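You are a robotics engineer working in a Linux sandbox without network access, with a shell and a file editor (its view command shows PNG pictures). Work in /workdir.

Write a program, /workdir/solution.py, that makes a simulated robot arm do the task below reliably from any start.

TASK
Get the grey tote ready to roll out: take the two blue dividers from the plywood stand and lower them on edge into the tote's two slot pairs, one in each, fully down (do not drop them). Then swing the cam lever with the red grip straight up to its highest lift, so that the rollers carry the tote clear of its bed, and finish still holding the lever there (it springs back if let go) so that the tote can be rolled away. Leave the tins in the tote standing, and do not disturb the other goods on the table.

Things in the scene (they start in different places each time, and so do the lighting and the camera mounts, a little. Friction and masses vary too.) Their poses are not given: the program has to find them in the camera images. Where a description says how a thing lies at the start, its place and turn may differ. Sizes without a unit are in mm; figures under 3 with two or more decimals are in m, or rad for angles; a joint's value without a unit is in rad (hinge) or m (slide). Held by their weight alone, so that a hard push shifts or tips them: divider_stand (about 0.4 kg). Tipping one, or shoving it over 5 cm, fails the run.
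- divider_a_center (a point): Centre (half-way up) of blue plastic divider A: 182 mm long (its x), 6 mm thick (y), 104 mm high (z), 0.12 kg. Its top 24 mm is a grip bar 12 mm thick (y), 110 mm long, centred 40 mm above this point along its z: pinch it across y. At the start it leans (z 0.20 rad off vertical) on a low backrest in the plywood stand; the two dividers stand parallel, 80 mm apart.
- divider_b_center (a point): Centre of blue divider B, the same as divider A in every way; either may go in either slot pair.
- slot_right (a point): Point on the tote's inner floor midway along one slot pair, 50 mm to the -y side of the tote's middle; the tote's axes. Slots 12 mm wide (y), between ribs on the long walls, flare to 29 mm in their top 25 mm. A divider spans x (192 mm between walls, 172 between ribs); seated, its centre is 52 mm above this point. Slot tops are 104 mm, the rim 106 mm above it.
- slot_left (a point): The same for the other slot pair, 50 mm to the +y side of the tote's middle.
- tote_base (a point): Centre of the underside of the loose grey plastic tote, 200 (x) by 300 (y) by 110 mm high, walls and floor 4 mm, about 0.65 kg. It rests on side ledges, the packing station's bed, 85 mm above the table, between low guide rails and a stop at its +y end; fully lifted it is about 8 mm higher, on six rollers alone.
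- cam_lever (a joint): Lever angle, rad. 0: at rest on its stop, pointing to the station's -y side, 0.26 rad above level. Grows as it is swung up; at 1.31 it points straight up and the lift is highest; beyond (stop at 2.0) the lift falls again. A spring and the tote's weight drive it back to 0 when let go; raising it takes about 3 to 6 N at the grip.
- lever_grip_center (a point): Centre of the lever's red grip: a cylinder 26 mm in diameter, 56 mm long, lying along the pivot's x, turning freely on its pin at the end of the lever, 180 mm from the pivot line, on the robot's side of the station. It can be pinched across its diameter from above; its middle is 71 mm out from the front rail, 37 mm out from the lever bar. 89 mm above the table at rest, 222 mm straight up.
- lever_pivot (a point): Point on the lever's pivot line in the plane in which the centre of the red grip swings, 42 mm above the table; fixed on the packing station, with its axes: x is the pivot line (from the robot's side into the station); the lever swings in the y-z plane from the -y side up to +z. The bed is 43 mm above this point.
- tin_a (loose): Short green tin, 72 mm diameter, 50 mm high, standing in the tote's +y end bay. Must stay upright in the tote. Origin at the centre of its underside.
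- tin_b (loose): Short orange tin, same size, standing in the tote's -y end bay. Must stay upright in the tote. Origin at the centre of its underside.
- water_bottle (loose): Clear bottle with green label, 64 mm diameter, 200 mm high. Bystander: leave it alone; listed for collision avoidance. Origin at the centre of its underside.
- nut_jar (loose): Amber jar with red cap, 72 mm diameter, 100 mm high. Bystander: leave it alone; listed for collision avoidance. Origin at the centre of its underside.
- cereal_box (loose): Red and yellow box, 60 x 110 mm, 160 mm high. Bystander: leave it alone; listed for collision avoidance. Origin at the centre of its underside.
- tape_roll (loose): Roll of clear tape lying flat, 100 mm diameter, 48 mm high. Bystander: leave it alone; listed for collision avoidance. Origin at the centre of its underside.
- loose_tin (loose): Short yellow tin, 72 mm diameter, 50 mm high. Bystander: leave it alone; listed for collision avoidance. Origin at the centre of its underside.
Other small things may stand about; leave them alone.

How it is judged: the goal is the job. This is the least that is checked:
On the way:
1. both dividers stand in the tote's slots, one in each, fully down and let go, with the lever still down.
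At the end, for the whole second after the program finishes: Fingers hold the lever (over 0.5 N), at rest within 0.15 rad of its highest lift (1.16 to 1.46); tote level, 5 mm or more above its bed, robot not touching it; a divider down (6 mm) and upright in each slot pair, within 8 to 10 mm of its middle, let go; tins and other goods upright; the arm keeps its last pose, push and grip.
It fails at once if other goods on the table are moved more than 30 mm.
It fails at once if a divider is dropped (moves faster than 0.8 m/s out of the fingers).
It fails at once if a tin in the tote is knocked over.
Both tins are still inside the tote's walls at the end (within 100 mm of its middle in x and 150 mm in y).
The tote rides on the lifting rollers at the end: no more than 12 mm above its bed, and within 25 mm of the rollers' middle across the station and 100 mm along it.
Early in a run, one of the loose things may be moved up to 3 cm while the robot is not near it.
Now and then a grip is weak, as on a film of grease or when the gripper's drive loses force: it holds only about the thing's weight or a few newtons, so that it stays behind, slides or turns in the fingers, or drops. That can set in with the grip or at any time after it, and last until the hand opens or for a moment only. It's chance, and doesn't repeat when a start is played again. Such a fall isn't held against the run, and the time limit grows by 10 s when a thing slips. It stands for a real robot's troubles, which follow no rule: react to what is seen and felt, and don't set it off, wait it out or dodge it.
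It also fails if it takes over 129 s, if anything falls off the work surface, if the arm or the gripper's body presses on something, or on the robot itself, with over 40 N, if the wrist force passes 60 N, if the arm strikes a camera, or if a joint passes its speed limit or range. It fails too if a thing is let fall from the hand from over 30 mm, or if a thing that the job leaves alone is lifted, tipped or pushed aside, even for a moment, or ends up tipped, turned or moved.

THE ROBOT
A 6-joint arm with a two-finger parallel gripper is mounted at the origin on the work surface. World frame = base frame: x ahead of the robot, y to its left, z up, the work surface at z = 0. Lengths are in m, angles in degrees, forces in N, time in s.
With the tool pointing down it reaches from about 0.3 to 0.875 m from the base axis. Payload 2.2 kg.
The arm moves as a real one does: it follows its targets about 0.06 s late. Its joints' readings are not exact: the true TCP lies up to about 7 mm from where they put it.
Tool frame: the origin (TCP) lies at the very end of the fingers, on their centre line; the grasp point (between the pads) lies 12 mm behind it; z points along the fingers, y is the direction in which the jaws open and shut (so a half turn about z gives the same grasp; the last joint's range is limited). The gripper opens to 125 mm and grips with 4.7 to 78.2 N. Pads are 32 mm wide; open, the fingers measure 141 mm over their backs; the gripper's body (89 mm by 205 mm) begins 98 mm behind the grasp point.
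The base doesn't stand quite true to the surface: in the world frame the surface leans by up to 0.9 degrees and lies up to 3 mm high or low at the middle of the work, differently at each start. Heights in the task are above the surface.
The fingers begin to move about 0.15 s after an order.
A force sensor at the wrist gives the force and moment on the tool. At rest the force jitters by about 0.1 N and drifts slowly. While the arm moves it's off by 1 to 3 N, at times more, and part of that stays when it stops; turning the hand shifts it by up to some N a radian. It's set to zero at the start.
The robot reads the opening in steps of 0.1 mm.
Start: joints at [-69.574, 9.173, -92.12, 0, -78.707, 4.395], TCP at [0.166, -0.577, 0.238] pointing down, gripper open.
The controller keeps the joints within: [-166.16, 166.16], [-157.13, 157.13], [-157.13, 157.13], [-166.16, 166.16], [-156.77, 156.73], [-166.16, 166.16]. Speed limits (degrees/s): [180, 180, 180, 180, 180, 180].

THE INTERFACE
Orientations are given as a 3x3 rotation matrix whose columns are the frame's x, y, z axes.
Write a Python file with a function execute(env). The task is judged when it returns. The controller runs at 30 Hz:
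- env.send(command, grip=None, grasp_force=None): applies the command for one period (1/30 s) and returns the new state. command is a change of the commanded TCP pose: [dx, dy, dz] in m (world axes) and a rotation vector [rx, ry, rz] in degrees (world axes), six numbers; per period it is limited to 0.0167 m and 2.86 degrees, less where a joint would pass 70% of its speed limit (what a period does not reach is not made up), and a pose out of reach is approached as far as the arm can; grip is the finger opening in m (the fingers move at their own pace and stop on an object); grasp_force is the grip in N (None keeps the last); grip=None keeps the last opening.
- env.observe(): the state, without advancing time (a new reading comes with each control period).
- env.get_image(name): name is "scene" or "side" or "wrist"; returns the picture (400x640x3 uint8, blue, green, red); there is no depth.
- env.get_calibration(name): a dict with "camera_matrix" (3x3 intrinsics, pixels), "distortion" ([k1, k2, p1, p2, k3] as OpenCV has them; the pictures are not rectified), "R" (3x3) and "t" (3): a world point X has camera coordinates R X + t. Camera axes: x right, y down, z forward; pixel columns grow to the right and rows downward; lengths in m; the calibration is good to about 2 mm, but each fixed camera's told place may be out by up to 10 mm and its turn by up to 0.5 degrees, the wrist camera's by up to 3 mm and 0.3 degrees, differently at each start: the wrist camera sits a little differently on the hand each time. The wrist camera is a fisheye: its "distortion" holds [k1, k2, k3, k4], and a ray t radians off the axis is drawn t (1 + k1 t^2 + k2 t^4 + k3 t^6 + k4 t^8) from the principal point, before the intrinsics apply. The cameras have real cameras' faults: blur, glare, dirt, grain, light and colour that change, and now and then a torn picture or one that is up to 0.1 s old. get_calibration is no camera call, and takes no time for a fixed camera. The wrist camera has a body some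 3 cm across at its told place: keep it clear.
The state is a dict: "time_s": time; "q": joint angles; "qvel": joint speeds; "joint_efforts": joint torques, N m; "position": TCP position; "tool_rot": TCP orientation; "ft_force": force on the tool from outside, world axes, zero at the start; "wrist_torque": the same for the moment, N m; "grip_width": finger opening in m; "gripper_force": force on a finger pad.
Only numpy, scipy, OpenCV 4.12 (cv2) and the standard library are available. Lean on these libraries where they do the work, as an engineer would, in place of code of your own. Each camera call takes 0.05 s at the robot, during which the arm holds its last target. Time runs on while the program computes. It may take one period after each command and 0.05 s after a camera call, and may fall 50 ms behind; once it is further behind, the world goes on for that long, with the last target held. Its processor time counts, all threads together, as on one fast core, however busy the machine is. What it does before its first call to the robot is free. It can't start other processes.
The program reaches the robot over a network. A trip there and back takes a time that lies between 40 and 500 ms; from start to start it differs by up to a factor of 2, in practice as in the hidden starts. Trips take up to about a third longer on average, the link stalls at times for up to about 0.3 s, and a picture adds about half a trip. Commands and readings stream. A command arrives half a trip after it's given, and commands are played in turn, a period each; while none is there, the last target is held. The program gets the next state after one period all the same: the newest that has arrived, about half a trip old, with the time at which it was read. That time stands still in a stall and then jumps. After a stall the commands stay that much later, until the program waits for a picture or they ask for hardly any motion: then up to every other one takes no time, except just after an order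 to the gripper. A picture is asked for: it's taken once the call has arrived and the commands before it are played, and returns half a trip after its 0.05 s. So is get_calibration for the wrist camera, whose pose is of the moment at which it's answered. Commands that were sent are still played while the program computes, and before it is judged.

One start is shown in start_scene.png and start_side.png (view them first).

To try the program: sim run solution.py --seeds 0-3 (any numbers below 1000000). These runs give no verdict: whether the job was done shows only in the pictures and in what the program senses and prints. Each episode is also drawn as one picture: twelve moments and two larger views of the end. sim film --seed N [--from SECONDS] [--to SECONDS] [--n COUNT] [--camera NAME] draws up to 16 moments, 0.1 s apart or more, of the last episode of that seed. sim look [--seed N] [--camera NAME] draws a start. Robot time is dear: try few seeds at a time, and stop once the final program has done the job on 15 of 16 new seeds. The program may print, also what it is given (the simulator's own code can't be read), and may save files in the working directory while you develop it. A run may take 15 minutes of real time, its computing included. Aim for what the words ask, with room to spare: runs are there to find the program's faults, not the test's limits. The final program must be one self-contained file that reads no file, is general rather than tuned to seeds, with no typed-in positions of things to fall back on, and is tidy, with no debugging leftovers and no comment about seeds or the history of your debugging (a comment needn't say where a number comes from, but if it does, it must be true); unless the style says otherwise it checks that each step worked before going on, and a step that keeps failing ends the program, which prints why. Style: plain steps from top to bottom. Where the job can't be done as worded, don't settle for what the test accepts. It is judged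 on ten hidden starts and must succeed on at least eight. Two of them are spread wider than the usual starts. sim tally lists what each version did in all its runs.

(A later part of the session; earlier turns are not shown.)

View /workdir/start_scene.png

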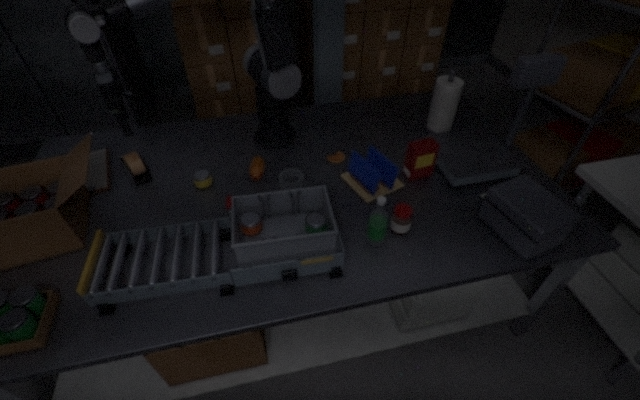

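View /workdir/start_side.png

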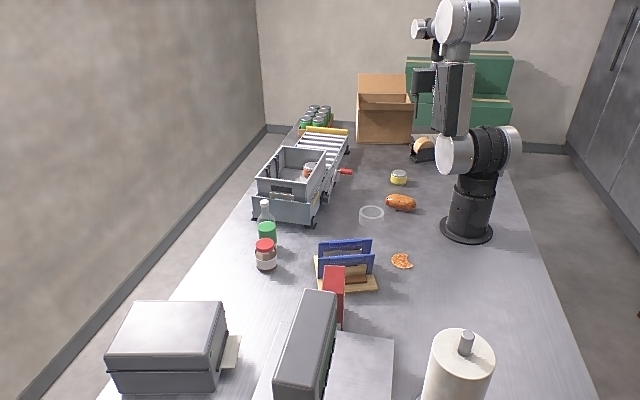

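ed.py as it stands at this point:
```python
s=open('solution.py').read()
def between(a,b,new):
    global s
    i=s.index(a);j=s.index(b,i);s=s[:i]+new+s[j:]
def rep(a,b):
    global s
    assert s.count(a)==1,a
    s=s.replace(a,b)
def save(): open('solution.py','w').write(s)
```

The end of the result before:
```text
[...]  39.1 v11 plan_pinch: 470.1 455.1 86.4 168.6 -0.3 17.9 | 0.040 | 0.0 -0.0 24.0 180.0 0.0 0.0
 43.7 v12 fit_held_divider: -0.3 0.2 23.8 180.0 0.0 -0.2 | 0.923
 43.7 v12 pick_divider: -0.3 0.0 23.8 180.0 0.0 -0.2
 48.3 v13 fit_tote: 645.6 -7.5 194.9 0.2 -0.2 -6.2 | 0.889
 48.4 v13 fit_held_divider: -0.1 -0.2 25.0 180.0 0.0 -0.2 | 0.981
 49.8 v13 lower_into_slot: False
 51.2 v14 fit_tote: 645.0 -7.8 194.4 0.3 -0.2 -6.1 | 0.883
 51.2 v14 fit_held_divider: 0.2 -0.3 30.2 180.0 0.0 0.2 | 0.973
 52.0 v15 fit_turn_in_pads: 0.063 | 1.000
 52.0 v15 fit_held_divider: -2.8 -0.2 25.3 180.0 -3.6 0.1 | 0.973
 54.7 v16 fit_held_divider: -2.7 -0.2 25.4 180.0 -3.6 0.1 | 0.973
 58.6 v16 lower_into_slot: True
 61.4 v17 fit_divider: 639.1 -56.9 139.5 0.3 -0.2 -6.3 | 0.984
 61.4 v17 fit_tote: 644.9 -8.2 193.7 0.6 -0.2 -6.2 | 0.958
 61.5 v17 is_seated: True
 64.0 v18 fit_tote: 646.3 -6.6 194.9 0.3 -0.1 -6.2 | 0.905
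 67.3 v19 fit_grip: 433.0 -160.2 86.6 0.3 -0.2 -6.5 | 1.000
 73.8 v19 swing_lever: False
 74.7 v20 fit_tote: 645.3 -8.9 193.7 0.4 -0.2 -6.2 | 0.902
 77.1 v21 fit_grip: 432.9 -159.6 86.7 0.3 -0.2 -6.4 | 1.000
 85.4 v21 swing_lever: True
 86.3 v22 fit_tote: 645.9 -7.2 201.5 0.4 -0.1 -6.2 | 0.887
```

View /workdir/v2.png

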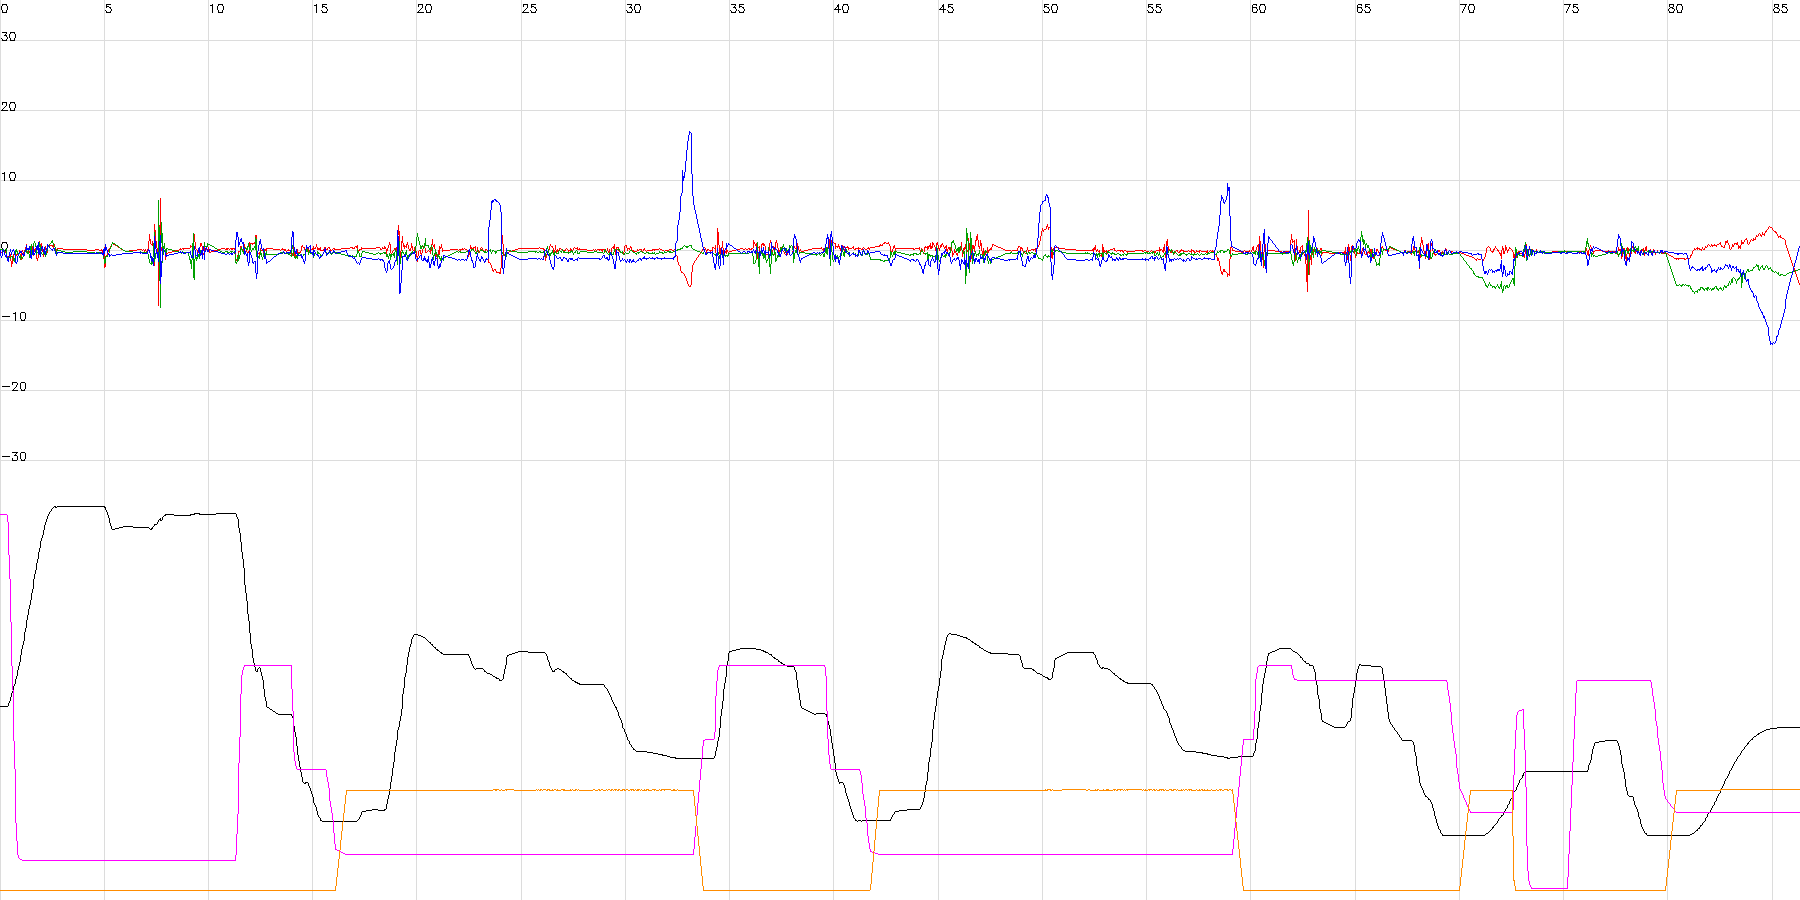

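```bash
cd /workdir; sed -n 1,420p solution.py
```

```bash
cd /workdir; sed -n '421,$p' solution.py; python3 -m pyflakes solution.py; awk 'length>120{print FILENAME": "FNR}' solution.py
```

```text
"""Put both dividers into the tote's slots, then raise the cam lever and hold it up.

Everything is located with the wrist camera, by fitting the things' known edges to the pictures.
The same camera sees the held divider and its slot, so errors of the arm and the mount mostly cancel.
Poses are 4x4 matrices; lengths are in m, angles in rad and forces in N.
"""
import itertools
from collections import deque

import cv2
import numpy as np
from numpy.linalg import inv, norm
from scipy.optimize import least_squares, minimize
from scipy.spatial.transform import Rotation
from scipy.stats import gmean

cv2.setNumThreads(1)

# Dividers. Frame: at the centre.
DIVIDER = np.array([0.182, 0.006, 0.104])
BAR = np.array([0.110, 0.012, 0.024])
HALF_HEIGHT = DIVIDER[2] / 2
LEAN = 0.20
DIVIDER_SPACING = 0.080
STAND_FLOOR = 0.010

# Tote. Frame: in the middle of the rim.
RIM_HEIGHT = 0.195
RIM_INNER = np.array([0.096, 0.146])
RIM_OUTER = np.array([0.104, 0.154])
RIM_TO_FLOOR = 0.106
SLOTS = (0.050, -0.050)

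# Lever. Its angles here are above level.
LEVER_LENGTH = 0.180
LEVER_REST = 0.26
LIFT = 0.008
LEVER_YIELD = 0.00015  # m/s per N
GRIP_RADIUS = 0.013
GRIP_FROM_TOTE = (-0.190, -0.174, 0.089 - RIM_HEIGHT)  # roughly: the tote is loose on its bed

# Bottle: the one bystander tall enough to meet the gripper's body. Slices are (height, radius).
BOTTLE_LABEL_HEIGHT = 0.11
BOTTLE_SLICES = ((0.16, 0.032), (0.18, 0.025), (0.20, 0.018))

# Hand.
RATE = 30
BODY_HALF = np.array([0.0445, 0.1025])
BODY_START = 0.110
TRAVEL_HEIGHT = 0.32
GRIP_FORCE = 25.0
TRIES = 4


class Failure(Exception):
    """A step that did not work, even when repeated."""


# ---------------------------------------------------------------- geometry

def frame(position=(0, 0, 0), rotvec=(0, 0, 0)):
    pose = np.eye(4)
    pose[:3, :3] = Rotation.from_rotvec(rotvec).as_matrix()
    pose[:3, 3] = position
    return pose


POINT_DOWN = frame(rotvec=(np.pi, 0, 0))


def apply(pose, points):
    return np.asarray(points) @ pose[:3, :3].T + pose[:3, 3]


def turn_of(pose):
    return Rotation.from_matrix(pose[:3, :3]).as_rotvec()


def yaw_of(pose):
    return np.arctan2(pose[1, 0], pose[0, 0])


def raised(pose, height):
    return frame((0, 0, height)) @ pose


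def at_height(pose, height):
    return raised(pose, height - pose[2, 3])


def facing_out(pose):
    """The pose of a symmetric thing, with its x axis pointing away from the robot."""
    return pose if pose[:2, 0] @ pose[:2, 3] > 0 else pose @ frame(rotvec=(0, 0, np.pi))


def told_camera(calibration):
    """The lens and the camera's pose in a calibration."""
    lens = np.array(calibration["camera_matrix"], float), np.array(calibration["distortion"], float)
    return lens, inv(frame(calibration["t"], Rotation.from_matrix(calibration["R"]).as_rotvec()))


def ease(share):
    """Progress from 0 to 1 that starts and ends at rest."""
    return share * share * (3 - 2 * share)


def corners(size, centre=(0, 0, 0)):
    return np.array(list(itertools.product((-0.5, 0.5), repeat=3))) * size + centre


# ---------------------------------------------------------------- pictures

class View:
    """A picture with its camera's pose, its colour channels and the part that is free of the hand."""

    def __init__(self, image, lens, camera, tool=None, opening=None):
        self.matrix, self.distortion = lens
        self.camera, self.to_camera, self.tool = camera, inv(camera), tool
        self.free = np.ones(image.shape[:2], np.uint8) if tool is None else self.unhidden(image.shape[:2], opening)
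        raw = cv2.GaussianBlur(image.astype(np.float32), (0, 0), 0.7)
        sample = raw[::4, ::4][self.free[::4, ::4] > 0] + 1
        raw *= 100 / np.median(sample)
        balanced = raw / np.median(sample / sample.mean(axis=1, keepdims=True), axis=0)

        # Channels in which edges are sought.
        blue, green, red = cv2.split(balanced)
        self.grey = np.log((blue + green + red) / 3 + 10)
        self.blue = (blue - red) / 100
        self.red = (red - green) / 100
        self.blue_share = (3 * blue - 1.5 * (red + green)) / (blue + green + red + 15)

        # Colour patches must show with and without white balance: the light has a tint, but clipped glare has none.
        blue, green, red = cv2.split(cv2.GaussianBlur(raw, (0, 0), 1.0))
        bluish, greenish, reddish = blue > red + 3, green > np.maximum(red, blue) + 2, red > green + 3
        blue, green, red = cv2.split(cv2.GaussianBlur(balanced, (0, 0), 1.0))
        self.redness = self.free * reddish * (red - 2 * green + blue)  # near zero for orange and wood
        self.is_blue = self.free & bluish & (blue > 1.06 * np.maximum(red, green) + 7)
        self.is_green = (greenish & (green > 1.04 * np.maximum(red, blue) + 8)).astype(np.uint8)

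    def project(self, points):
        local = apply(self.to_camera, points)
        local[:, 2] = local[:, 2].clip(1e-3)
        if self.tool is None:
            return cv2.projectPoints(local, np.zeros(3), np.zeros(3), self.matrix, self.distortion)[0][:, 0]
        return cv2.fisheye.distortPoints((local[:, :2] / local[:, 2:])[None], self.matrix, self.distortion)[0]

    def on_level(self, pixel, height):
        """Where the wrist camera's ray through a pixel meets a level plane."""
        flat = cv2.fisheye.undistortPoints(np.array([[pixel]], float), self.matrix, self.distortion)[0, 0]
        ray = self.camera[:3, :3] @ np.r_[flat, 1]
        return self.camera[:3, 3] + ray * (height - self.camera[2, 3]) / ray[2]

    def outline(self, points):
        return cv2.convexHull(np.round(self.project(points)).astype(np.int32))

    def unhidden(self, shape, opening):
        hand = np.zeros(shape, np.uint8)
        hand[310:] = 1
        for side in (-1, 1):
            finger = [(x, side * (opening / 2 + y), z) for x in (-0.016, 0.016)
                      for y, z in ((0, 0), (0.008, 0), (0, -0.11), (0.03, -0.11))]
            cv2.fillConvexPoly(hand, self.outline(apply(self.tool, finger)), 1)
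        return cv2.erode(1 - hand, np.ones((17, 17), np.uint8))

    def blobs(self, mask, height, least_area):
        """The centres of a mask's patches, placed on a level plane."""
        contours, _ = cv2.findContours(mask, cv2.RETR_EXTERNAL, cv2.CHAIN_APPROX_SIMPLE)
        return [self.on_level(cv2.minAreaRect(contour)[0], height)
                for contour in contours if cv2.contourArea(contour) > least_area]


def read(channel, pixels, method=cv2.INTER_LINEAR):
    """Picture values at a grid of pixel positions; zero outside the picture."""
    return cv2.remap(channel, pixels.astype(np.float32), None, method)


def edge_points(start, end, outward, spacing=0.005):
    """Rows of: a point on an edge, the edge's direction, the way out of the body."""
    start, end = np.array(start, float), np.array(end, float)
    length = norm(end - start)
    count = max(int(length / spacing), 3)
    points = start + (np.arange(count)[:, None] + 0.5) / count * (end - start)
    return np.hstack([points, np.tile((end - start) / length, (count, 1)), np.tile(outward, (count, 1))])


def match_edges(view, channel, pose, edges, reach):
    """Search the picture across each model edge point, up to reach pixels each way.

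    Returns the points that found an edge, the pixels and normals found, and the number of points in sight.
    """
    points, along, outward = np.hsplit(edges, 3)
    pixels = view.project(apply(pose, points))
    tangent = view.project(apply(pose, points + 0.001 * along)) - pixels
    tangent /= norm(tangent, axis=1, keepdims=True) + 1e-9
    normal = tangent[:, ::-1] * (1, -1)
    away = view.project(apply(pose, points + 0.001 * outward)) - pixels
    normal[np.sum(normal * away, axis=1) < 0] *= -1
    steps = np.arange(-reach - 1, reach + 1.01, 0.5)
    lines = pixels[:, None] + steps[:, None] * normal[:, None]
    in_sight = read(view.free, lines, cv2.INTER_NEAREST).all(axis=1)
    profile = np.mean([read(getattr(view, channel), lines + k * tangent[:, None]) for k in (-1.5, 0, 1.5)], axis=0)
    fall, steps = profile[:, :-2] - profile[:, 2:], steps[1:-1]
    if channel == "grey":  # a grey thing may be lighter or darker than its background
        fall = np.abs(fall)
    peaks = (fall[:, 1:-1] >= fall[:, :-2]) & (fall[:, 1:-1] > fall[:, 2:])
    merit = peaks * fall[:, 1:-1] * np.exp(-0.5 * (steps[1:-1] / reach) ** 2)
    best = merit.argmax(axis=1) + 1
    before, top, after = (fall[np.arange(len(points)), best + k] for k in (-1, 0, 1))
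    offset = steps[best] + 0.25 * (after - before) / np.maximum(2 * top - before - after, 1e-6)
    found = in_sight & (merit.max(axis=1) > 0.015)
    return points[found], (pixels + offset[:, None] * normal)[found], normal[found], in_sight.sum()


def fit_pose(view, model, channel, guess, spread, reaches):
    """Refine a pose until the model's edges lie on those in the picture.

    spread is the doubt in the guess, along and about its own axes.
    Returns the pose and the share of the edge points that agree with it.
    """
    def pose_for(change):
        return guess @ frame(*np.split(change * spread, 2))

    def misses(change):
        return np.sum((view.project(apply(pose_for(change), points)) - pixels) * normal, axis=1)

    def cost(change):
        tolerance = reach / 4
        return np.r_[tolerance * np.arcsinh(misses(change) / tolerance), 0.7 * change]

    change = np.zeros(6)
    for reach in reaches:
        pose = pose_for(change)
        points, pixels, normal, in_sight = match_edges(view, channel, pose, model(view, pose), reach)
        if len(points) < 12:
            return guess, 0.0
        change = least_squares(cost, change, max_nfev=15, xtol=1e-3).x
    # Glare can wipe an edge out, so a missing edge counts less against the pose than a misplaced one.
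    return pose_for(change), np.sum(np.abs(misses(change)) < 1.2) / (len(points) + 0.4 * (in_sight - len(points)))


# ---------------------------------------------------------------- seeing the tote

def rim_edges(view, pose):
    rows = []
    for (x, y), side in itertools.product((RIM_INNER, RIM_OUTER), (-1, 1)):
        rows.append(edge_points((side * x, -y, 0), (side * x, y, 0), (side, 0, 0)))
        rows.append(edge_points((-x, side * y, 0), (x, side * y, 0), (0, side, 0)))
    return np.vstack(rows)


def fit_tote(view, guess):
    return fit_pose(view, rim_edges, "grey", guess, (0.004, 0.004, 0.004, 0.005, 0.005, 0.02), (4, 3, 3, 2))


def rim_support(view, pose):
    """How well all four walls show: the geometric mean of their shares of agreeing edge points."""
    edges, shares = rim_edges(view, pose), []
    for outward in ((1, 0, 0), (-1, 0, 0), (0, 1, 0), (0, -1, 0)):
        points, pixels, normal, in_sight = match_edges(view, "grey", pose, edges[edges[:, 6:] @ outward > 0], 3)
        misses = np.sum((view.project(apply(pose, points)) - pixels) * normal, axis=1) if len(points) else []
        shares.append((np.sum(np.abs(misses) < 0.8) + 3) / (in_sight + 6))  # a wall out of sight counts as a half
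    return gmean(shares)


def search_tote(view):
    """Find the rim as four light bands in a top view at its height. Returns poses with their support, the best first."""
    cell, count = 0.002, 440
    middle = view.on_level((320, 150), RIM_HEIGHT)
    axis = (np.arange(count) - (count - 1) / 2) * cell
    x, y = np.meshgrid(axis, axis)
    pixels = view.project(middle + np.c_[x.ravel(), y.ravel(), np.zeros(x.size)]).reshape(count, count, 2)
    top = read(view.grey, pixels)
    top[read(view.free, pixels, cv2.INTER_NEAREST) == 0] = np.nan
    half_x, half_y = np.round((RIM_INNER + RIM_OUTER) / 2 / cell).astype(int)
    scores, yaws = [], np.arange(-44, 45, 2)
    for degrees in yaws:
        turn = cv2.getRotationMatrix2D(((count - 1) / 2,) * 2, float(degrees), 1)
        turned = cv2.warpAffine(top, turn, (count, count), borderValue=np.nan)
        score = 1
        for across, box, half in ((1, (1, 2 * half_y), half_x), (0, (2 * half_x, 1), half_y)):
            rise = np.nan_to_num(np.roll(turned, -1, across) - np.roll(turned, 1, across)).clip(-0.08, 0.08)
            ridge = np.roll(rise, 2, across) - np.roll(rise, -2, across)
            band = cv2.blur(ridge + 0.5 * np.abs(ridge), box).clip(0) + 0.005
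            score = score * np.roll(band, half, across) * np.roll(band, -half, across)
        scores.append(cv2.warpAffine(score, turn, (count, count), flags=cv2.INTER_LINEAR | cv2.WARP_INVERSE_MAP))
    best, best_yaw = np.max(scores, axis=0), yaws[np.argmax(scores, axis=0)]
    fits = []
    for _ in range(16):  # the conveyor's rollers and rails make light bands too, so try many places
        column, row = cv2.minMaxLoc(best)[3]
        guess = frame(middle + (axis[column], axis[row], 0), (0, 0, np.radians(best_yaw[row, column])))
        pose, _ = fit_tote(view, guess)
        fits.append((pose, rim_support(view, pose)))
        cv2.circle(best, (column, row), 15, 0, cv2.FILLED)
    return sorted(fits, key=lambda fit: -fit[1])


def search_tote_near(view, guess):
    """The best supported tote pose within 6 cm of a guess, or None."""
    near = [pose for pose, support in search_tote(view) if support > 0.4 and norm(pose[:3, 3] - guess[:3, 3]) < 0.06]
    return near[0] if near else None


def refit_tote(view, guess):
    """Fit the tote where it was; search near there if it has been moved."""
    pose, share = fit_tote(view, guess)
    moved = search_tote_near(view, guess) if rim_support(view, pose) < 0.4 else None
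    return (pose, share) if moved is None else fit_tote(view, moved)


def seat_of(tote, slot):
    return tote @ frame((0, slot, HALF_HEIGHT - RIM_TO_FLOOR))


# ---------------------------------------------------------------- seeing the dividers

def top_edges(view, pose):
    """The outline of the top face with its grip bar. The sides are no use from above: they mirror their surroundings."""
    (end, plate, top), (shoulder, bar, _) = DIVIDER / 2, BAR / 2 - (0.0003, 0, 0)  # the bar's ends are rounded
    rows = []
    for a in (-1, 1):
        rows.append(edge_points((a * end, -0.002, top), (a * end, 0.002, top), (a, 0, 0), 0.0002))
        rows.append(edge_points((-0.05, a * bar, top), (0.05, a * bar, top), (0, a, 0)))
        for b in (-1, 1):
            rows.append(edge_points((a * 0.06, b * plate, top), (a * 0.088, b * plate, top), (0, b, 0), 0.004))
            rows.append(edge_points((a * shoulder, b * 0.004, top), (a * shoulder, b * 0.005, top), (a, 0, 0), 0.0002))
    return np.vstack(rows)


def face_edges(view, pose):
    """The outline of the broad face, without the part under the fingers."""
    end, _, top = DIVIDER / 2
    rows = [edge_points((-0.08, 0, -top), (0.08, 0, -top), (0, 0, -1))]
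    for a in (-1, 1):
        rows.append(edge_points((a * end, 0, -0.04), (a * end, 0, 0.04), (a, 0, 0)))
        rows.append(edge_points((a * 0.03, 0, top), (a * 0.08, 0, top), (0, 0, 1)))
    return np.vstack(rows)


def fit_divider(view, guess):
    """The pose from above, searched for within some 3 cm. The picture does not show the lean, which stays as guessed."""
    fits = []
    for x, y in sorted(itertools.product((0, -0.018, 0.018), (0, -0.015, 0.015, -0.03, 0.03)), key=norm):
        fits.append(fit_pose(view, top_edges, "blue", guess @ frame((x, y, 0)),
                             (0.01, 0.01, 0.005, 0.0001, 0.003, 0.05), (16, 16, 8, 4, 2)))
        if fits[-1][1] > 0.85:
            break
    return max(fits, key=lambda fit: fit[1])


def fit_held_divider(view, held):
    """Where the divider sits in the tool frame. Its turn in the pads stays as given."""
    pose, share = fit_pose(view, top_edges, "blue", view.tool @ held,
                           (0.005, 0.003, 0.008, 0.0001, 0.0001, 0.005), (16, 12, 6, 3, 2))
    return inv(view.tool) @ pose, share


def fit_turn_in_pads(side_view, divider):
    """How far the divider is turned about its own y axis from the given pose, and how well that fits."""
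    fits = [fit_pose(side_view, face_edges, "blue_share", divider @ frame(rotvec=(0, turn, 0)),
                     (0.02, 0.005, 0.02, 0.001, 0.3, 0.001), (10, 8, 6, 4, 3, 2)) for turn in (0, -0.3, 0.3)]
    pose, share = max(fits, key=lambda fit: fit[1])
    return turn_of(inv(divider) @ pose)[1], share


def search_stand(views, table_tilt):
    """Match the leaning pair to the blue pixels. Returns their poses, the front one first, and the overlap."""
    masks = []
    for view in views:
        blue = cv2.morphologyEx(view.is_blue, cv2.MORPH_OPEN, np.ones((3, 3), np.uint8))
        if blue.sum() < 300:
            return None, 0.0
        _, groups = cv2.connectedComponents(cv2.dilate(blue, np.ones((61, 61), np.uint8)))
        masks.append(blue & (groups == np.bincount(groups[blue > 0]).argmax()))

    def poses_for(place):
        stand = frame((*place[:2], STAND_FLOOR), table_tilt) @ frame(rotvec=(0, 0, place[2]))
        return [stand @ frame((0, side * DIVIDER_SPACING / 2, 0), (-LEAN, 0, 0)) @ frame((0, 0, HALF_HEIGHT))
                for side in (-1, 1)]

    def mismatch(place):
        both = either = 0
        for view, blue in zip(views, masks):
            drawn = np.zeros_like(blue)
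            for pose in poses_for(place):
                cv2.fillConvexPoly(drawn, view.outline(apply(pose, corners(DIVIDER))), 1)
            both += cv2.countNonZero(drawn & blue)
            either += cv2.countNonZero(drawn & view.free | blue)
        return 1 - both / either

    def refine(start):
        simplex = start + np.vstack([np.zeros(3), np.diag([0.012, 0.012, 0.08])])
        return minimize(mismatch, start, method="Nelder-Mead", options={"initial_simplex": simplex, "maxfev": 60})

    middle = views[-1].on_level(np.argwhere(masks[-1]).mean(axis=0)[::-1], 0.07)
    starts = [np.array([middle[0] + 0.012 * np.sin(yaw), middle[1] - 0.012 * np.cos(yaw), yaw])
              for yaw in np.radians(np.arange(0, 360, 10))]
    best = min(map(refine, sorted(starts, key=mismatch)[:6]), key=lambda fit: fit.fun)
    return [facing_out(pose) for pose in poses_for(best.x)], 1 - best.fun


# ---------------------------------------------------------------- seeing the lever's grip

def grip_edges(view, pose):
    """The two straight sides of the cylinder, whose red fades just inside the true outline."""
    eye = apply(inv(pose), view.camera[:3, 3])
    side = np.array([0, eye[2], -eye[1]]) / norm(eye[1:]) * (GRIP_RADIUS - 0.0008)
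    return np.vstack([edge_points(way - (0.018, 0, 0), way + (0.018, 0, 0), way / norm(way), 0.002)
                      for way in (side, -side)])


def red_patch_at(view, guess):
    """The centre of the red patch where the grip is expected, or None. Glare may have paled it."""
    around = np.zeros_like(view.free)
    cv2.fillConvexPoly(around, view.outline(apply(guess, corners((0.12, 0.09, 0.02)))), 1)
    redness = around * view.redness
    mask = (redness > max(0.35 * redness.max(), 8)).astype(np.uint8)
    mask = cv2.morphologyEx(mask, cv2.MORPH_CLOSE, np.ones((7, 7), np.uint8))
    patches = [centre for centre in view.blobs(mask, guess[2, 3], 200) if norm(centre - guess[:3, 3]) < 0.035]
    return min(patches, key=lambda centre: norm(centre - guess[:3, 3]), default=None)
```

```text

def fit_grip(view, guess):
    centre = red_patch_at(view, guess)
    if centre is None:
        return guess, 0.0
    return fit_pose(view, grip_edges, "red", frame(centre, turn_of(guess)),
                    (0.0001, 0.003, 0.0003, 0.0001, 0.0001, 0.02), (8, 4, 3))


# ---------------------------------------------------------------- the robot

class Robot:
    def __init__(self, env):
        self.env = env
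        self.state = env.observe()
        self.target = self.pose
        self.lens = self.mount = None
        self.forces = deque([self.state["ft_force"]], maxlen=5)

    @property
    def pose(self):
        return frame(self.state["position"], Rotation.from_matrix(self.state["tool_rot"]).as_rotvec())

    @property
    def force(self):
        """The wrist force, without the spikes that jerks of the arm cause."""
        return np.median(self.forces, axis=0)

    @property
    def opening(self):
        return self.state["grip_width"]

    def step(self, pose, **gripper):
        """Make pose the target for one control period."""
        turn = np.degrees(turn_of(pose @ inv(self.target)))
        self.state = self.env.send(np.r_[pose[:3, 3] - self.target[:3, 3], turn], **gripper)
        self.forces.append(self.state["ft_force"])
        self.target = pose

    def wait(self, seconds):
        for _ in range(round(seconds * RATE)):
            self.step(self.target)

    def await_reading(self):
        """Wait for a new reading, in case the link has stalled, and forget the older forces."""
        last = self.env.observe()["time_s"]
        for _ in range(RATE):
            self.step(self.target)
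            if self.state["time_s"] > last:
                break
        self.forces = deque([self.state["ft_force"]], maxlen=5)

    def settle(self, seconds):
        """Wait until the commands are played and the readings show it: the camera's answer is a round trip."""
        self.wait(seconds)
        calibration = self.env.get_calibration("wrist")
        self.await_reading()
        return calibration

    def move(self, goal, speed=0.25, stop=lambda: False):
        """Move smoothly in a straight line at a mean speed. Returns False if stop() cut the move short."""
        start = self.target
        shift, turn = goal[:3, 3] - start[:3, 3], turn_of(goal @ inv(start))
        seconds = max(norm(shift) / speed, norm(turn) / 0.7, np.sqrt(6 * norm(shift) / 1.2), 0.1)
        for share in ease(np.linspace(0, 1, int(seconds * RATE) + 2)[1:]):
            pose = frame(rotvec=share * turn) @ start
            pose[:3, 3] = start[:3, 3] + share * shift
            self.step(pose)
            if stop():
                return False
        return True

    def travel(self, goal):
        """Go to a pose over the top of everything on the table."""
        if norm(goal[:2, 3] - self.target[:2, 3]) > 0.06:
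            if self.target[2, 3] < TRAVEL_HEIGHT - 0.04:
                self.move(at_height(self.target, TRAVEL_HEIGHT - 0.04))
            self.move(at_height(goal, max(goal[2, 3], TRAVEL_HEIGHT - 0.04)))
        self.move(goal)

    def descend(self, goal):
        """Bring the open fingers down around something. Returns False if they meet an obstacle."""
        idle = self.force
        self.move(goal @ frame((0, 0, -0.05)))
        return self.move(goal, 0.06, stop=lambda: norm(self.force - idle) > 8)

    def set_opening(self, width):
        self.step(self.target, grip=width)

    def release(self, width):
        self.set_opening(width)
        self.settle(0.45)

    def pinch(self, thickness):
        """Close the fingers gently. Returns whether they have a firm hold of a thing of this thickness."""
        for width in np.arange(self.opening, thickness - 0.002, -0.002):
            self.step(self.target, grip=width, grasp_force=GRIP_FORCE)
        self.step(self.target, grip=0.0, grasp_force=GRIP_FORCE)
        self.settle(0.5)
        return self.holds_firmly(thickness)

    def holds(self, thickness):
        return abs(self.opening - thickness) < 0.004

    def holds_firmly(self, thickness):
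        return self.holds(thickness) and self.state["gripper_force"] > GRIP_FORCE / 3

    def look(self):
        """Take a wrist picture at rest, and bring the target back in line with the readings."""
        self.wait(0.35)
        if self.mount is None:
            self.lens, camera = told_camera(self.settle(0.3))
            self.mount = inv(self.pose) @ camera
        image = self.env.get_image("wrist")
        self.await_reading()
        self.target = self.pose
        return View(image, self.lens, self.pose @ self.mount, self.pose, self.opening)

    def look_from_side(self):
        return View(self.env.get_image("side"), *told_camera(self.env.get_calibration("side")))

    def find(self, fit, guess, least=0.75):
        """Fit a model to a new picture, taking another if it fits badly. Returns the pose or None, and the view."""
        for _ in range(2):
            view = self.look()
            pose, share = fit(view, guess)
            if share >= least:
                return pose, view
        return None, view


# ---------------------------------------------------------------- steps: survey

def lookout(bearing, radius):
    """A high pose from which the camera looks straight down on a wide part of the table."""
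    position = (radius * np.cos(bearing), radius * np.sin(bearing), 0.47)
    return frame(position, (0, 0, bearing / 2)) @ POINT_DOWN @ frame(rotvec=(0, 0.22, 0))


def survey_tote(robot):
    """Find the tote, and confirm it from straight above by its rim and by the red grip beside it."""
    robot.set_opening(0.01)
    for bearing, radius in ((-0.1, 0.55), (0.15, 0.5), (-0.1, 0.63), (-0.4, 0.54)):
        robot.move(lookout(bearing, radius), 0.3)
        wide = robot.look()
        for guess, support in search_tote(wide)[:2]:
            if support < 0.4:
                break
            robot.move(guess @ frame((-0.07, -0.02, 0.26)) @ POINT_DOWN @ frame(rotvec=(0, 0.1, 0)))
            close = robot.look()
            tote = search_tote_near(close, guess)
            if tote is not None and any(red_patch_at(view, tote @ frame(GRIP_FROM_TOTE)) is not None
                                        for view in (close, wide)):
                return tote
    raise Failure("the tote is not to be seen")


def bottles_in(view):
    """Where the green things stand; each is taken for the bottle."""
    return view.blobs(view.is_green, BOTTLE_LABEL_HEIGHT, 400)


def survey_stand(robot, tote):
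    """Find the dividers, and the bottle if it is near. Two viewpoints are needed to tell which way they lean."""
    table_tilt = np.cross((0, 0, 1), tote[:3, 2])
    views = []
    for bearing, radius in ((0.25, 0.46), (0.7, 0.49), (1.0, 0.46), (0.5, 0.58), (-0.2, 0.42), (-0.7, 0.5)):
        robot.move(lookout(bearing, radius), 0.3)
        views.append(robot.look())
        if len(views) > 1:
            dividers, overlap = search_stand(views[-2:], table_tilt)
            if overlap > 0.45:
                return dividers, bottles_in(views[-1])
    raise Failure("the dividers are not to be seen")


# ---------------------------------------------------------------- steps: dividers

def pinch_pose(divider, depth):
    """The tool pose with the fingertips depth below the divider's top edge."""
    return divider @ frame((0, 0, HALF_HEIGHT - depth)) @ POINT_DOWN


def inspect_divider(robot, guess):
    """Look down the divider's plane, set back so that both ends show. Returns its pose or None, and the view."""
    robot.set_opening(0.075)
    divider = None
    for height, back in ((0.11, 0.022), (0.14, 0.035)):
        robot.travel(pinch_pose(guess, -height) @ frame((-back, 0, 0)))
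        view = robot.look()
        pose, share = fit_divider(view, guess)
        if share > 0.72:
            divider = pose
            if norm(pose[:2, 3] - guess[:2, 3]) < 0.015:
                break
            guess = pose
    return divider, view


def body_clearance(tool, bottles):
    """The least distance from the gripper's body to any of the bottles."""
    gaps = [np.inf]
    for bottle, (height, radius) in itertools.product(bottles, BOTTLE_SLICES):
        local = apply(inv(tool), (*bottle[:2], height))
        beside = norm((np.abs(local[:2]) - BODY_HALF).clip(0)) - radius
        gaps.append(max(beside, local[2] + BODY_START))
    return min(gaps)


def plan_pinch(divider, bottles):
    """Choose how to pinch: in line with the divider, or more upright and less deep if a bottle is in the way.

    In that case the closing fingers tip the divider up on its lower edge.
    Returns the tool pose, the opening and the pose that the divider will have in the tool frame.
    """
    lean = -np.arcsin(divider[2, 1])
    for share, depth in ((1.0, 0.028), (0.4, 0.022), (0.0, 0.016)):
        righting = (1 - share) * lean
        gripped = divider @ frame((0, 0, -HALF_HEIGHT), (righting, 0, 0)) @ frame((0, 0, HALF_HEIGHT))
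        tool = pinch_pose(gripped, depth)
        if body_clearance(tool, bottles) > 0.015:
            break
    return tool, 0.040 + 2 * DIVIDER[2] * abs(righting), inv(tool) @ gripped


def has_shifted(held, before):
    """Whether the divider has moved in the fingers by more than the measurement scatters."""
    shift = held[:3, 3] - before[:3, 3]
    return abs(shift[0]) > 0.002 or abs(shift[2]) > 0.004


def pick_divider(robot, divider, bottles):
    """Pinch the divider and lift it a little. Returns its pose in the tool frame, or None if the grip failed."""
    tool, opening, held = plan_pinch(divider, bottles)
    robot.set_opening(opening)
    if robot.descend(tool) and robot.pinch(BAR[1]):
        robot.move(raised(tool, 0.014), 0.03)
        seen, _ = robot.find(fit_held_divider, held)
        if seen is None:
            seen = held
        if robot.holds_firmly(BAR[1]) and seen[2, 3] - held[2, 3] < 0.007:
            # The fingers have centred the divider, so any offset across them is the camera mount's.
            correction = frame((0, -seen[1, 3], 0))
            robot.mount = correction @ robot.mount
            return correction @ seen
        print("The divider did not come up firmly; setting it down to grip it anew.")
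        robot.move(raised(tool, 0.001), 0.03)
    robot.release(opening)
    robot.move(tool @ frame((0, 0, -0.05)))
    return None


def measure_held(robot, view, held, suspect):
    """Update the divider's pose in the tool frame. If it may have turned, the side camera tells how far."""
    seen, share = fit_held_divider(view, held)
    if suspect or share < 0.75 or has_shifted(seen, held):
        turn, side_share = fit_turn_in_pads(robot.look_from_side(), robot.pose @ held)
        if side_share > 0.55 and abs(turn) > 0.025:
            pads = np.array([0, 0, -0.012])
            held = frame(pads, (0, -turn, 0)) @ frame(-pads) @ held
            seen, share = fit_held_divider(view, held)
    return seen if share > 0.7 else held


def lower_into_slot(robot, seat, held):
    """Lower the held divider until it stands on the tote's floor. Returns False if it is caught on the way."""
    def tool_at(height):
        return seat @ frame((0, 0, height)) @ inv(held)

    def touching():
        return robot.force[2] - idle[2] > 3

    idle = robot.force
    robot.move(tool_at(RIM_TO_FLOOR + 0.006), 0.05)
    if not robot.move(tool_at(RIM_TO_FLOOR - 0.014), 0.014, touching):
        return False
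    # In a weak grip the divider would give way at the rim without a force to feel.
    seen, share = fit_held_divider(robot.look(), held)
    if touching() or (share > 0.5 and norm(seen[:3, 3] - held[:3, 3]) > 0.008):
        return False
    if not robot.move(tool_at(0.008), 0.05, touching):
        return False
    if not robot.move(tool_at(-0.010), 0.005, touching):
        robot.move(at_height(robot.target, robot.pose[2, 3]))  # take back what the delay added to the push
    return True


def place_divider(robot, tote, slot, held):
    """Carry the held divider to a slot pair, lower it in and let go. Returns the tote's pose, newly measured."""
    def lost():
        return not robot.holds(BAR[1])

    robot.move(at_height(robot.target, TRAVEL_HEIGHT), 0.15)
    for attempt in range(TRIES):
        if lost():
            print("The divider slipped out of the fingers.")
            break
        robot.move(seat_of(tote, slot) @ frame((0, 0, RIM_TO_FLOOR + 0.025)) @ inv(held))
        tote, view = robot.find(refit_tote, tote, 0.6)
        if tote is None:
            raise Failure("the tote is no longer to be seen")
        if lost():
            continue
        held = measure_held(robot, view, held, suspect=attempt > 0)
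        if lower_into_slot(robot, seat_of(tote, slot), held):
            break
        print("The divider caught on its way down; raising it to measure again.")
    else:
        raise Failure("the divider keeps catching on its way into the slots")
    robot.release(0.05)
    return tote


def is_seated(divider, tote, slot):
    error = inv(seat_of(tote, slot)) @ divider
    return bool(np.all(np.abs(error[:3, 3]) < (0.008, 0.008, 0.005)))


def fill_slot(robot, stand, tote, slot, bottles):
    """Move one divider from its pose in the stand into a slot pair. Returns the tote's pose, newly measured."""
    divider, view = inspect_divider(robot, stand)
    for _ in range(TRIES):
        if divider is None:
            raise Failure("the divider stands neither in the stand nor in its slots")
        held = pick_divider(robot, divider, bottles + bottles_in(view))
        if held is None:
            divider, view = inspect_divider(robot, divider)
            continue
        tote = place_divider(robot, tote, slot, held)
        divider, view = inspect_divider(robot, seat_of(tote, slot))
        if divider is None:
            divider, view = inspect_divider(robot, stand)
        elif is_seated(divider, fit_tote(view, tote)[0], slot):
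            return tote
    raise Failure("the divider could not be seated")


# ---------------------------------------------------------------- steps: lever

def arc_to(grip, angle):
    """How far the grip moves from its rest when the lever swings to this angle."""
    local = (0, np.cos(LEVER_REST) - np.cos(angle), np.sin(angle) - np.sin(LEVER_REST))
    return grip[:3, :3] @ local * LEVER_LENGTH


def swing_lever(robot, grip, idle):
    """Take the pinched grip along its arc to straight up, yielding to forces across the arc.

    Stops early if the grip leaves the fingers. Returns the poses passed, and whether the swing was completed.
    """
    path, give = [robot.target], np.zeros(3)
    for share in np.linspace(0, 1, 5 * RATE):
        angle = LEVER_REST + (np.pi / 2 - LEVER_REST) * ease(share)
        along = grip[:3, :3] @ (0, np.sin(angle), np.cos(angle))
        push = robot.force - idle
        give += (push - along * (push @ along)) * LEVER_YIELD / RATE
        path.append(frame(arc_to(grip, angle) + give) @ path[0])
        robot.step(path[-1])
        if not robot.holds(2 * GRIP_RADIUS):
            return path, False
    return path, True


def raise_lever(robot, tote):
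    """Swing the lever straight up and keep holding it. Returns how far the tote rose, or None if that did not show."""
    guess = tote @ frame(GRIP_FROM_TOTE)
    around = frame((0, 0, -0.018)) @ POINT_DOWN
    robot.set_opening(0.07)
    robot.travel(frame(arc_to(guess, np.pi / 2)) @ guess @ around)  # see the resting tote from where the hand will end
    resting, _ = robot.find(fit_tote, tote, 0.6)
    for _ in range(TRIES):
        robot.travel(guess @ frame((0, 0, 0.10)) @ POINT_DOWN)
        grip, _ = robot.find(fit_grip, guess, 0.5)
        if grip is None:
            continue
        idle = robot.force
        if robot.descend(grip @ around) and robot.pinch(2 * GRIP_RADIUS):
            path, completed = swing_lever(robot, grip, idle)
            lifted, _ = robot.find(fit_tote, raised(tote, LIFT), 0.6)
            if completed and robot.holds_firmly(2 * GRIP_RADIUS):
                return None if resting is None or lifted is None else lifted[2, 3] - resting[2, 3]
            if robot.opening > GRIP_RADIUS:  # the grip is still between the fingers: guide it back down
                for pose in path[::-2]:
                    robot.step(pose)
        print("The hold on the lever failed; gripping it anew.")
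        robot.release(0.07)
    raise Failure("the lever could not be raised and held")


def execute(env):
    robot = Robot(env)
    try:
        tote = survey_tote(robot)
        dividers, bottles = survey_stand(robot, tote)
        for divider, slot in zip(dividers, SLOTS):
            tote = fill_slot(robot, divider, tote, slot, bottles)
        rise = raise_lever(robot, tote)
        if rise is None:
            raise Failure("the lever is held up, but the tote's rise could not be seen")
        if rise < 0.005:
            raise Failure(f"the lever is held up, but the tote rose only {rise * 1000:.1f} mm")
        print(f"Done: both dividers are seated, the lever is held up and the tote rose {rise * 1000:.1f} mm.")
    except Failure as reason:
        print(f"Stopped: {reason}.")
solution.py: 266
solution.py: 317
solution.py: 340
```

```bash
cd /workdir; python3 - <<'E'
from ed import *
rep('''def yaw_of(pose):
    return np.arctan2(pose[1, 0], pose[0, 0])


''','')
rep('''"""Find the rim as four light bands in a top view at its height. Returns poses with their support, the best first."""''','''"""Find the rim as four light bands in a top view at its height. Returns (pose, support) pairs, the best first."""''')
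rep('''"""The outline of the top face with its grip bar. The sides are no use from above: they mirror their surroundings."""''','''"""The outline of the top face with its grip bar. Seen from above, the sides only mirror their surroundings."""''')
rep('''"""The pose from above, searched for within some 3 cm. The picture does not show the lean, which stays as guessed."""''','''"""The pose from above, searched for within some 3 cm. The lean does not show, and stays as guessed."""''')
rep("corners((0.12, 0.09, 0.02))","corners((0.13, 0.12, 0.02))")
rep("if norm(centre - guess[:3, 3]) < 0.035]","if norm(centre - guess[:3, 3]) < 0.05]")
rep('''        robot.move(raised(tool, 0.014), 0.03)
''','''        trial_lift = 0.014
        robot.move(raised(tool, trial_lift), 0.03)
''')
rep('''        if robot.holds_firmly(BAR[1]) and seen[2, 3] - held[2, 3] < 0.007:''','''        slid = seen[2, 3] - held[2, 3]
        if robot.holds_firmly(BAR[1]) and slid < trial_lift / 2:''')
rep("robot.move(raised(tool, 0.001), 0.03)","robot.move(raised(tool, np.clip(slid, 0.001, trial_lift)), 0.03)")
rep('''        print("The divider did not come up firmly; setting it down to grip it anew.")
''','')
rep('''        if held is None:
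            divider, view''','''        if held is None:
            print("The hold on the divider failed; gripping it anew.")
            divider, view''')
rep('''Everything is located with the wrist camera, by fitting the things' known edges to the pictures.
''','''The things are located with the wrist camera, by fitting their known edges to the pictures; the side
camera is asked only if a divider may have turned in the fingers.
''')
rep("# Hand.\n","# Robot. The gripper's body begins BODY_START behind the fingertips.\n")
save()
E
awk 'length>120{print FNR}' solution.py; python3 -m pyflakes solution.py; sim run solution.py --seeds 100-107
```

```text
seed 100: ran (74.59 s, 1.48 s of it while the program computed)
  peaks (forces smoothed over 0.04 s; joint_speed as a share of its limit): {'wrist_N': 19.77, 'joint_speed': 0.29}
  printed:
    Done: both dividers are seated, the lever is held up and the tote rose 7.1 mm.
seed 101: ran (71.75 s, 1.51 s of it while the program computed)
  peaks (forces smoothed over 0.04 s; joint_speed as a share of its limit): {'wrist_N': 7.19, 'joint_speed': 0.32}
  printed:
    Done: both dividers are seated, the lever is held up and the tote rose 8.2 mm.
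seed 102: ran (86.98 s, 2.35 s of it while the program computed)
  peaks (forces smoothed over 0.04 s; joint_speed as a share of its limit): {'wrist_N': 7.59, 'joint_speed': 0.3}
  printed:
    Stopped: the divider could not be seated.
seed 103: ran (75.28 s, 1.53 s of it while the program computed)
  peaks (forces smoothed over 0.04 s; joint_speed as a share of its limit): {'wrist_N': 18.45, 'joint_speed': 0.29}
  printed:
    Done: both dividers are seated, the lever is held up and the tote rose 5.7 mm.
seed 104: ran (69.31 s, 1.43 s of it while the program computed)
  peaks (forces smoothed over 0.04 s; joint_speed as a share of its limit): {'wrist_N': 15.19, 'joint_speed': 0.29}
  printed:
    Done: both dividers are seated, the lever is held up and the tote rose 6.5 mm.
seed 105: ran (74.76 s, 1.57 s of it while the program computed)
  peaks (forces smoothed over 0.04 s; joint_speed as a share of its limit): {'wrist_N': 19.09, 'joint_speed': 0.29}
  printed:
    Done: both dividers are seated, the lever is held up and the tote rose 6.6 mm.
seed 106: ran (75.49 s, 1.56 s of it while the program computed)
  peaks (forces smoothed over 0.04 s; joint_speed as a share of its limit): {'wrist_N': 18.44, 'joint_speed': 0.29}
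  printed:
    Done: both dividers are seated, the lever is held up and the tote rose 6.9 mm.
seed 107: ran (84.81 s, 1.5 s of it while the program computed)
  peaks (forces smoothed over 0.04 s; joint_speed as a share of its limit): {'wrist_N': 14.65, 'joint_speed': 0.29}
  printed:
    Done: both dividers are seated, the lever is held up and the tote rose 6.9 mm.
seed 100 drawn, picture: /workdir/pics/film_34_100.png
seed 101 drawn, picture: /workdir/pics/film_34_101.png
seed 102 drawn, picture: /workdir/pics/film_34_102.png
seed 103 drawn, picture: /workdir/pics/film_34_103.png
seed 104 drawn, picture: /workdir/pics/film_34_104.png
seed 105 drawn, picture: /workdir/pics/film_34_105.png
seed 106 drawn, picture: /workdir/pics/film_34_106.png
seed 107 drawn, picture: /workdir/pics/film_34_107.png
8 run
```

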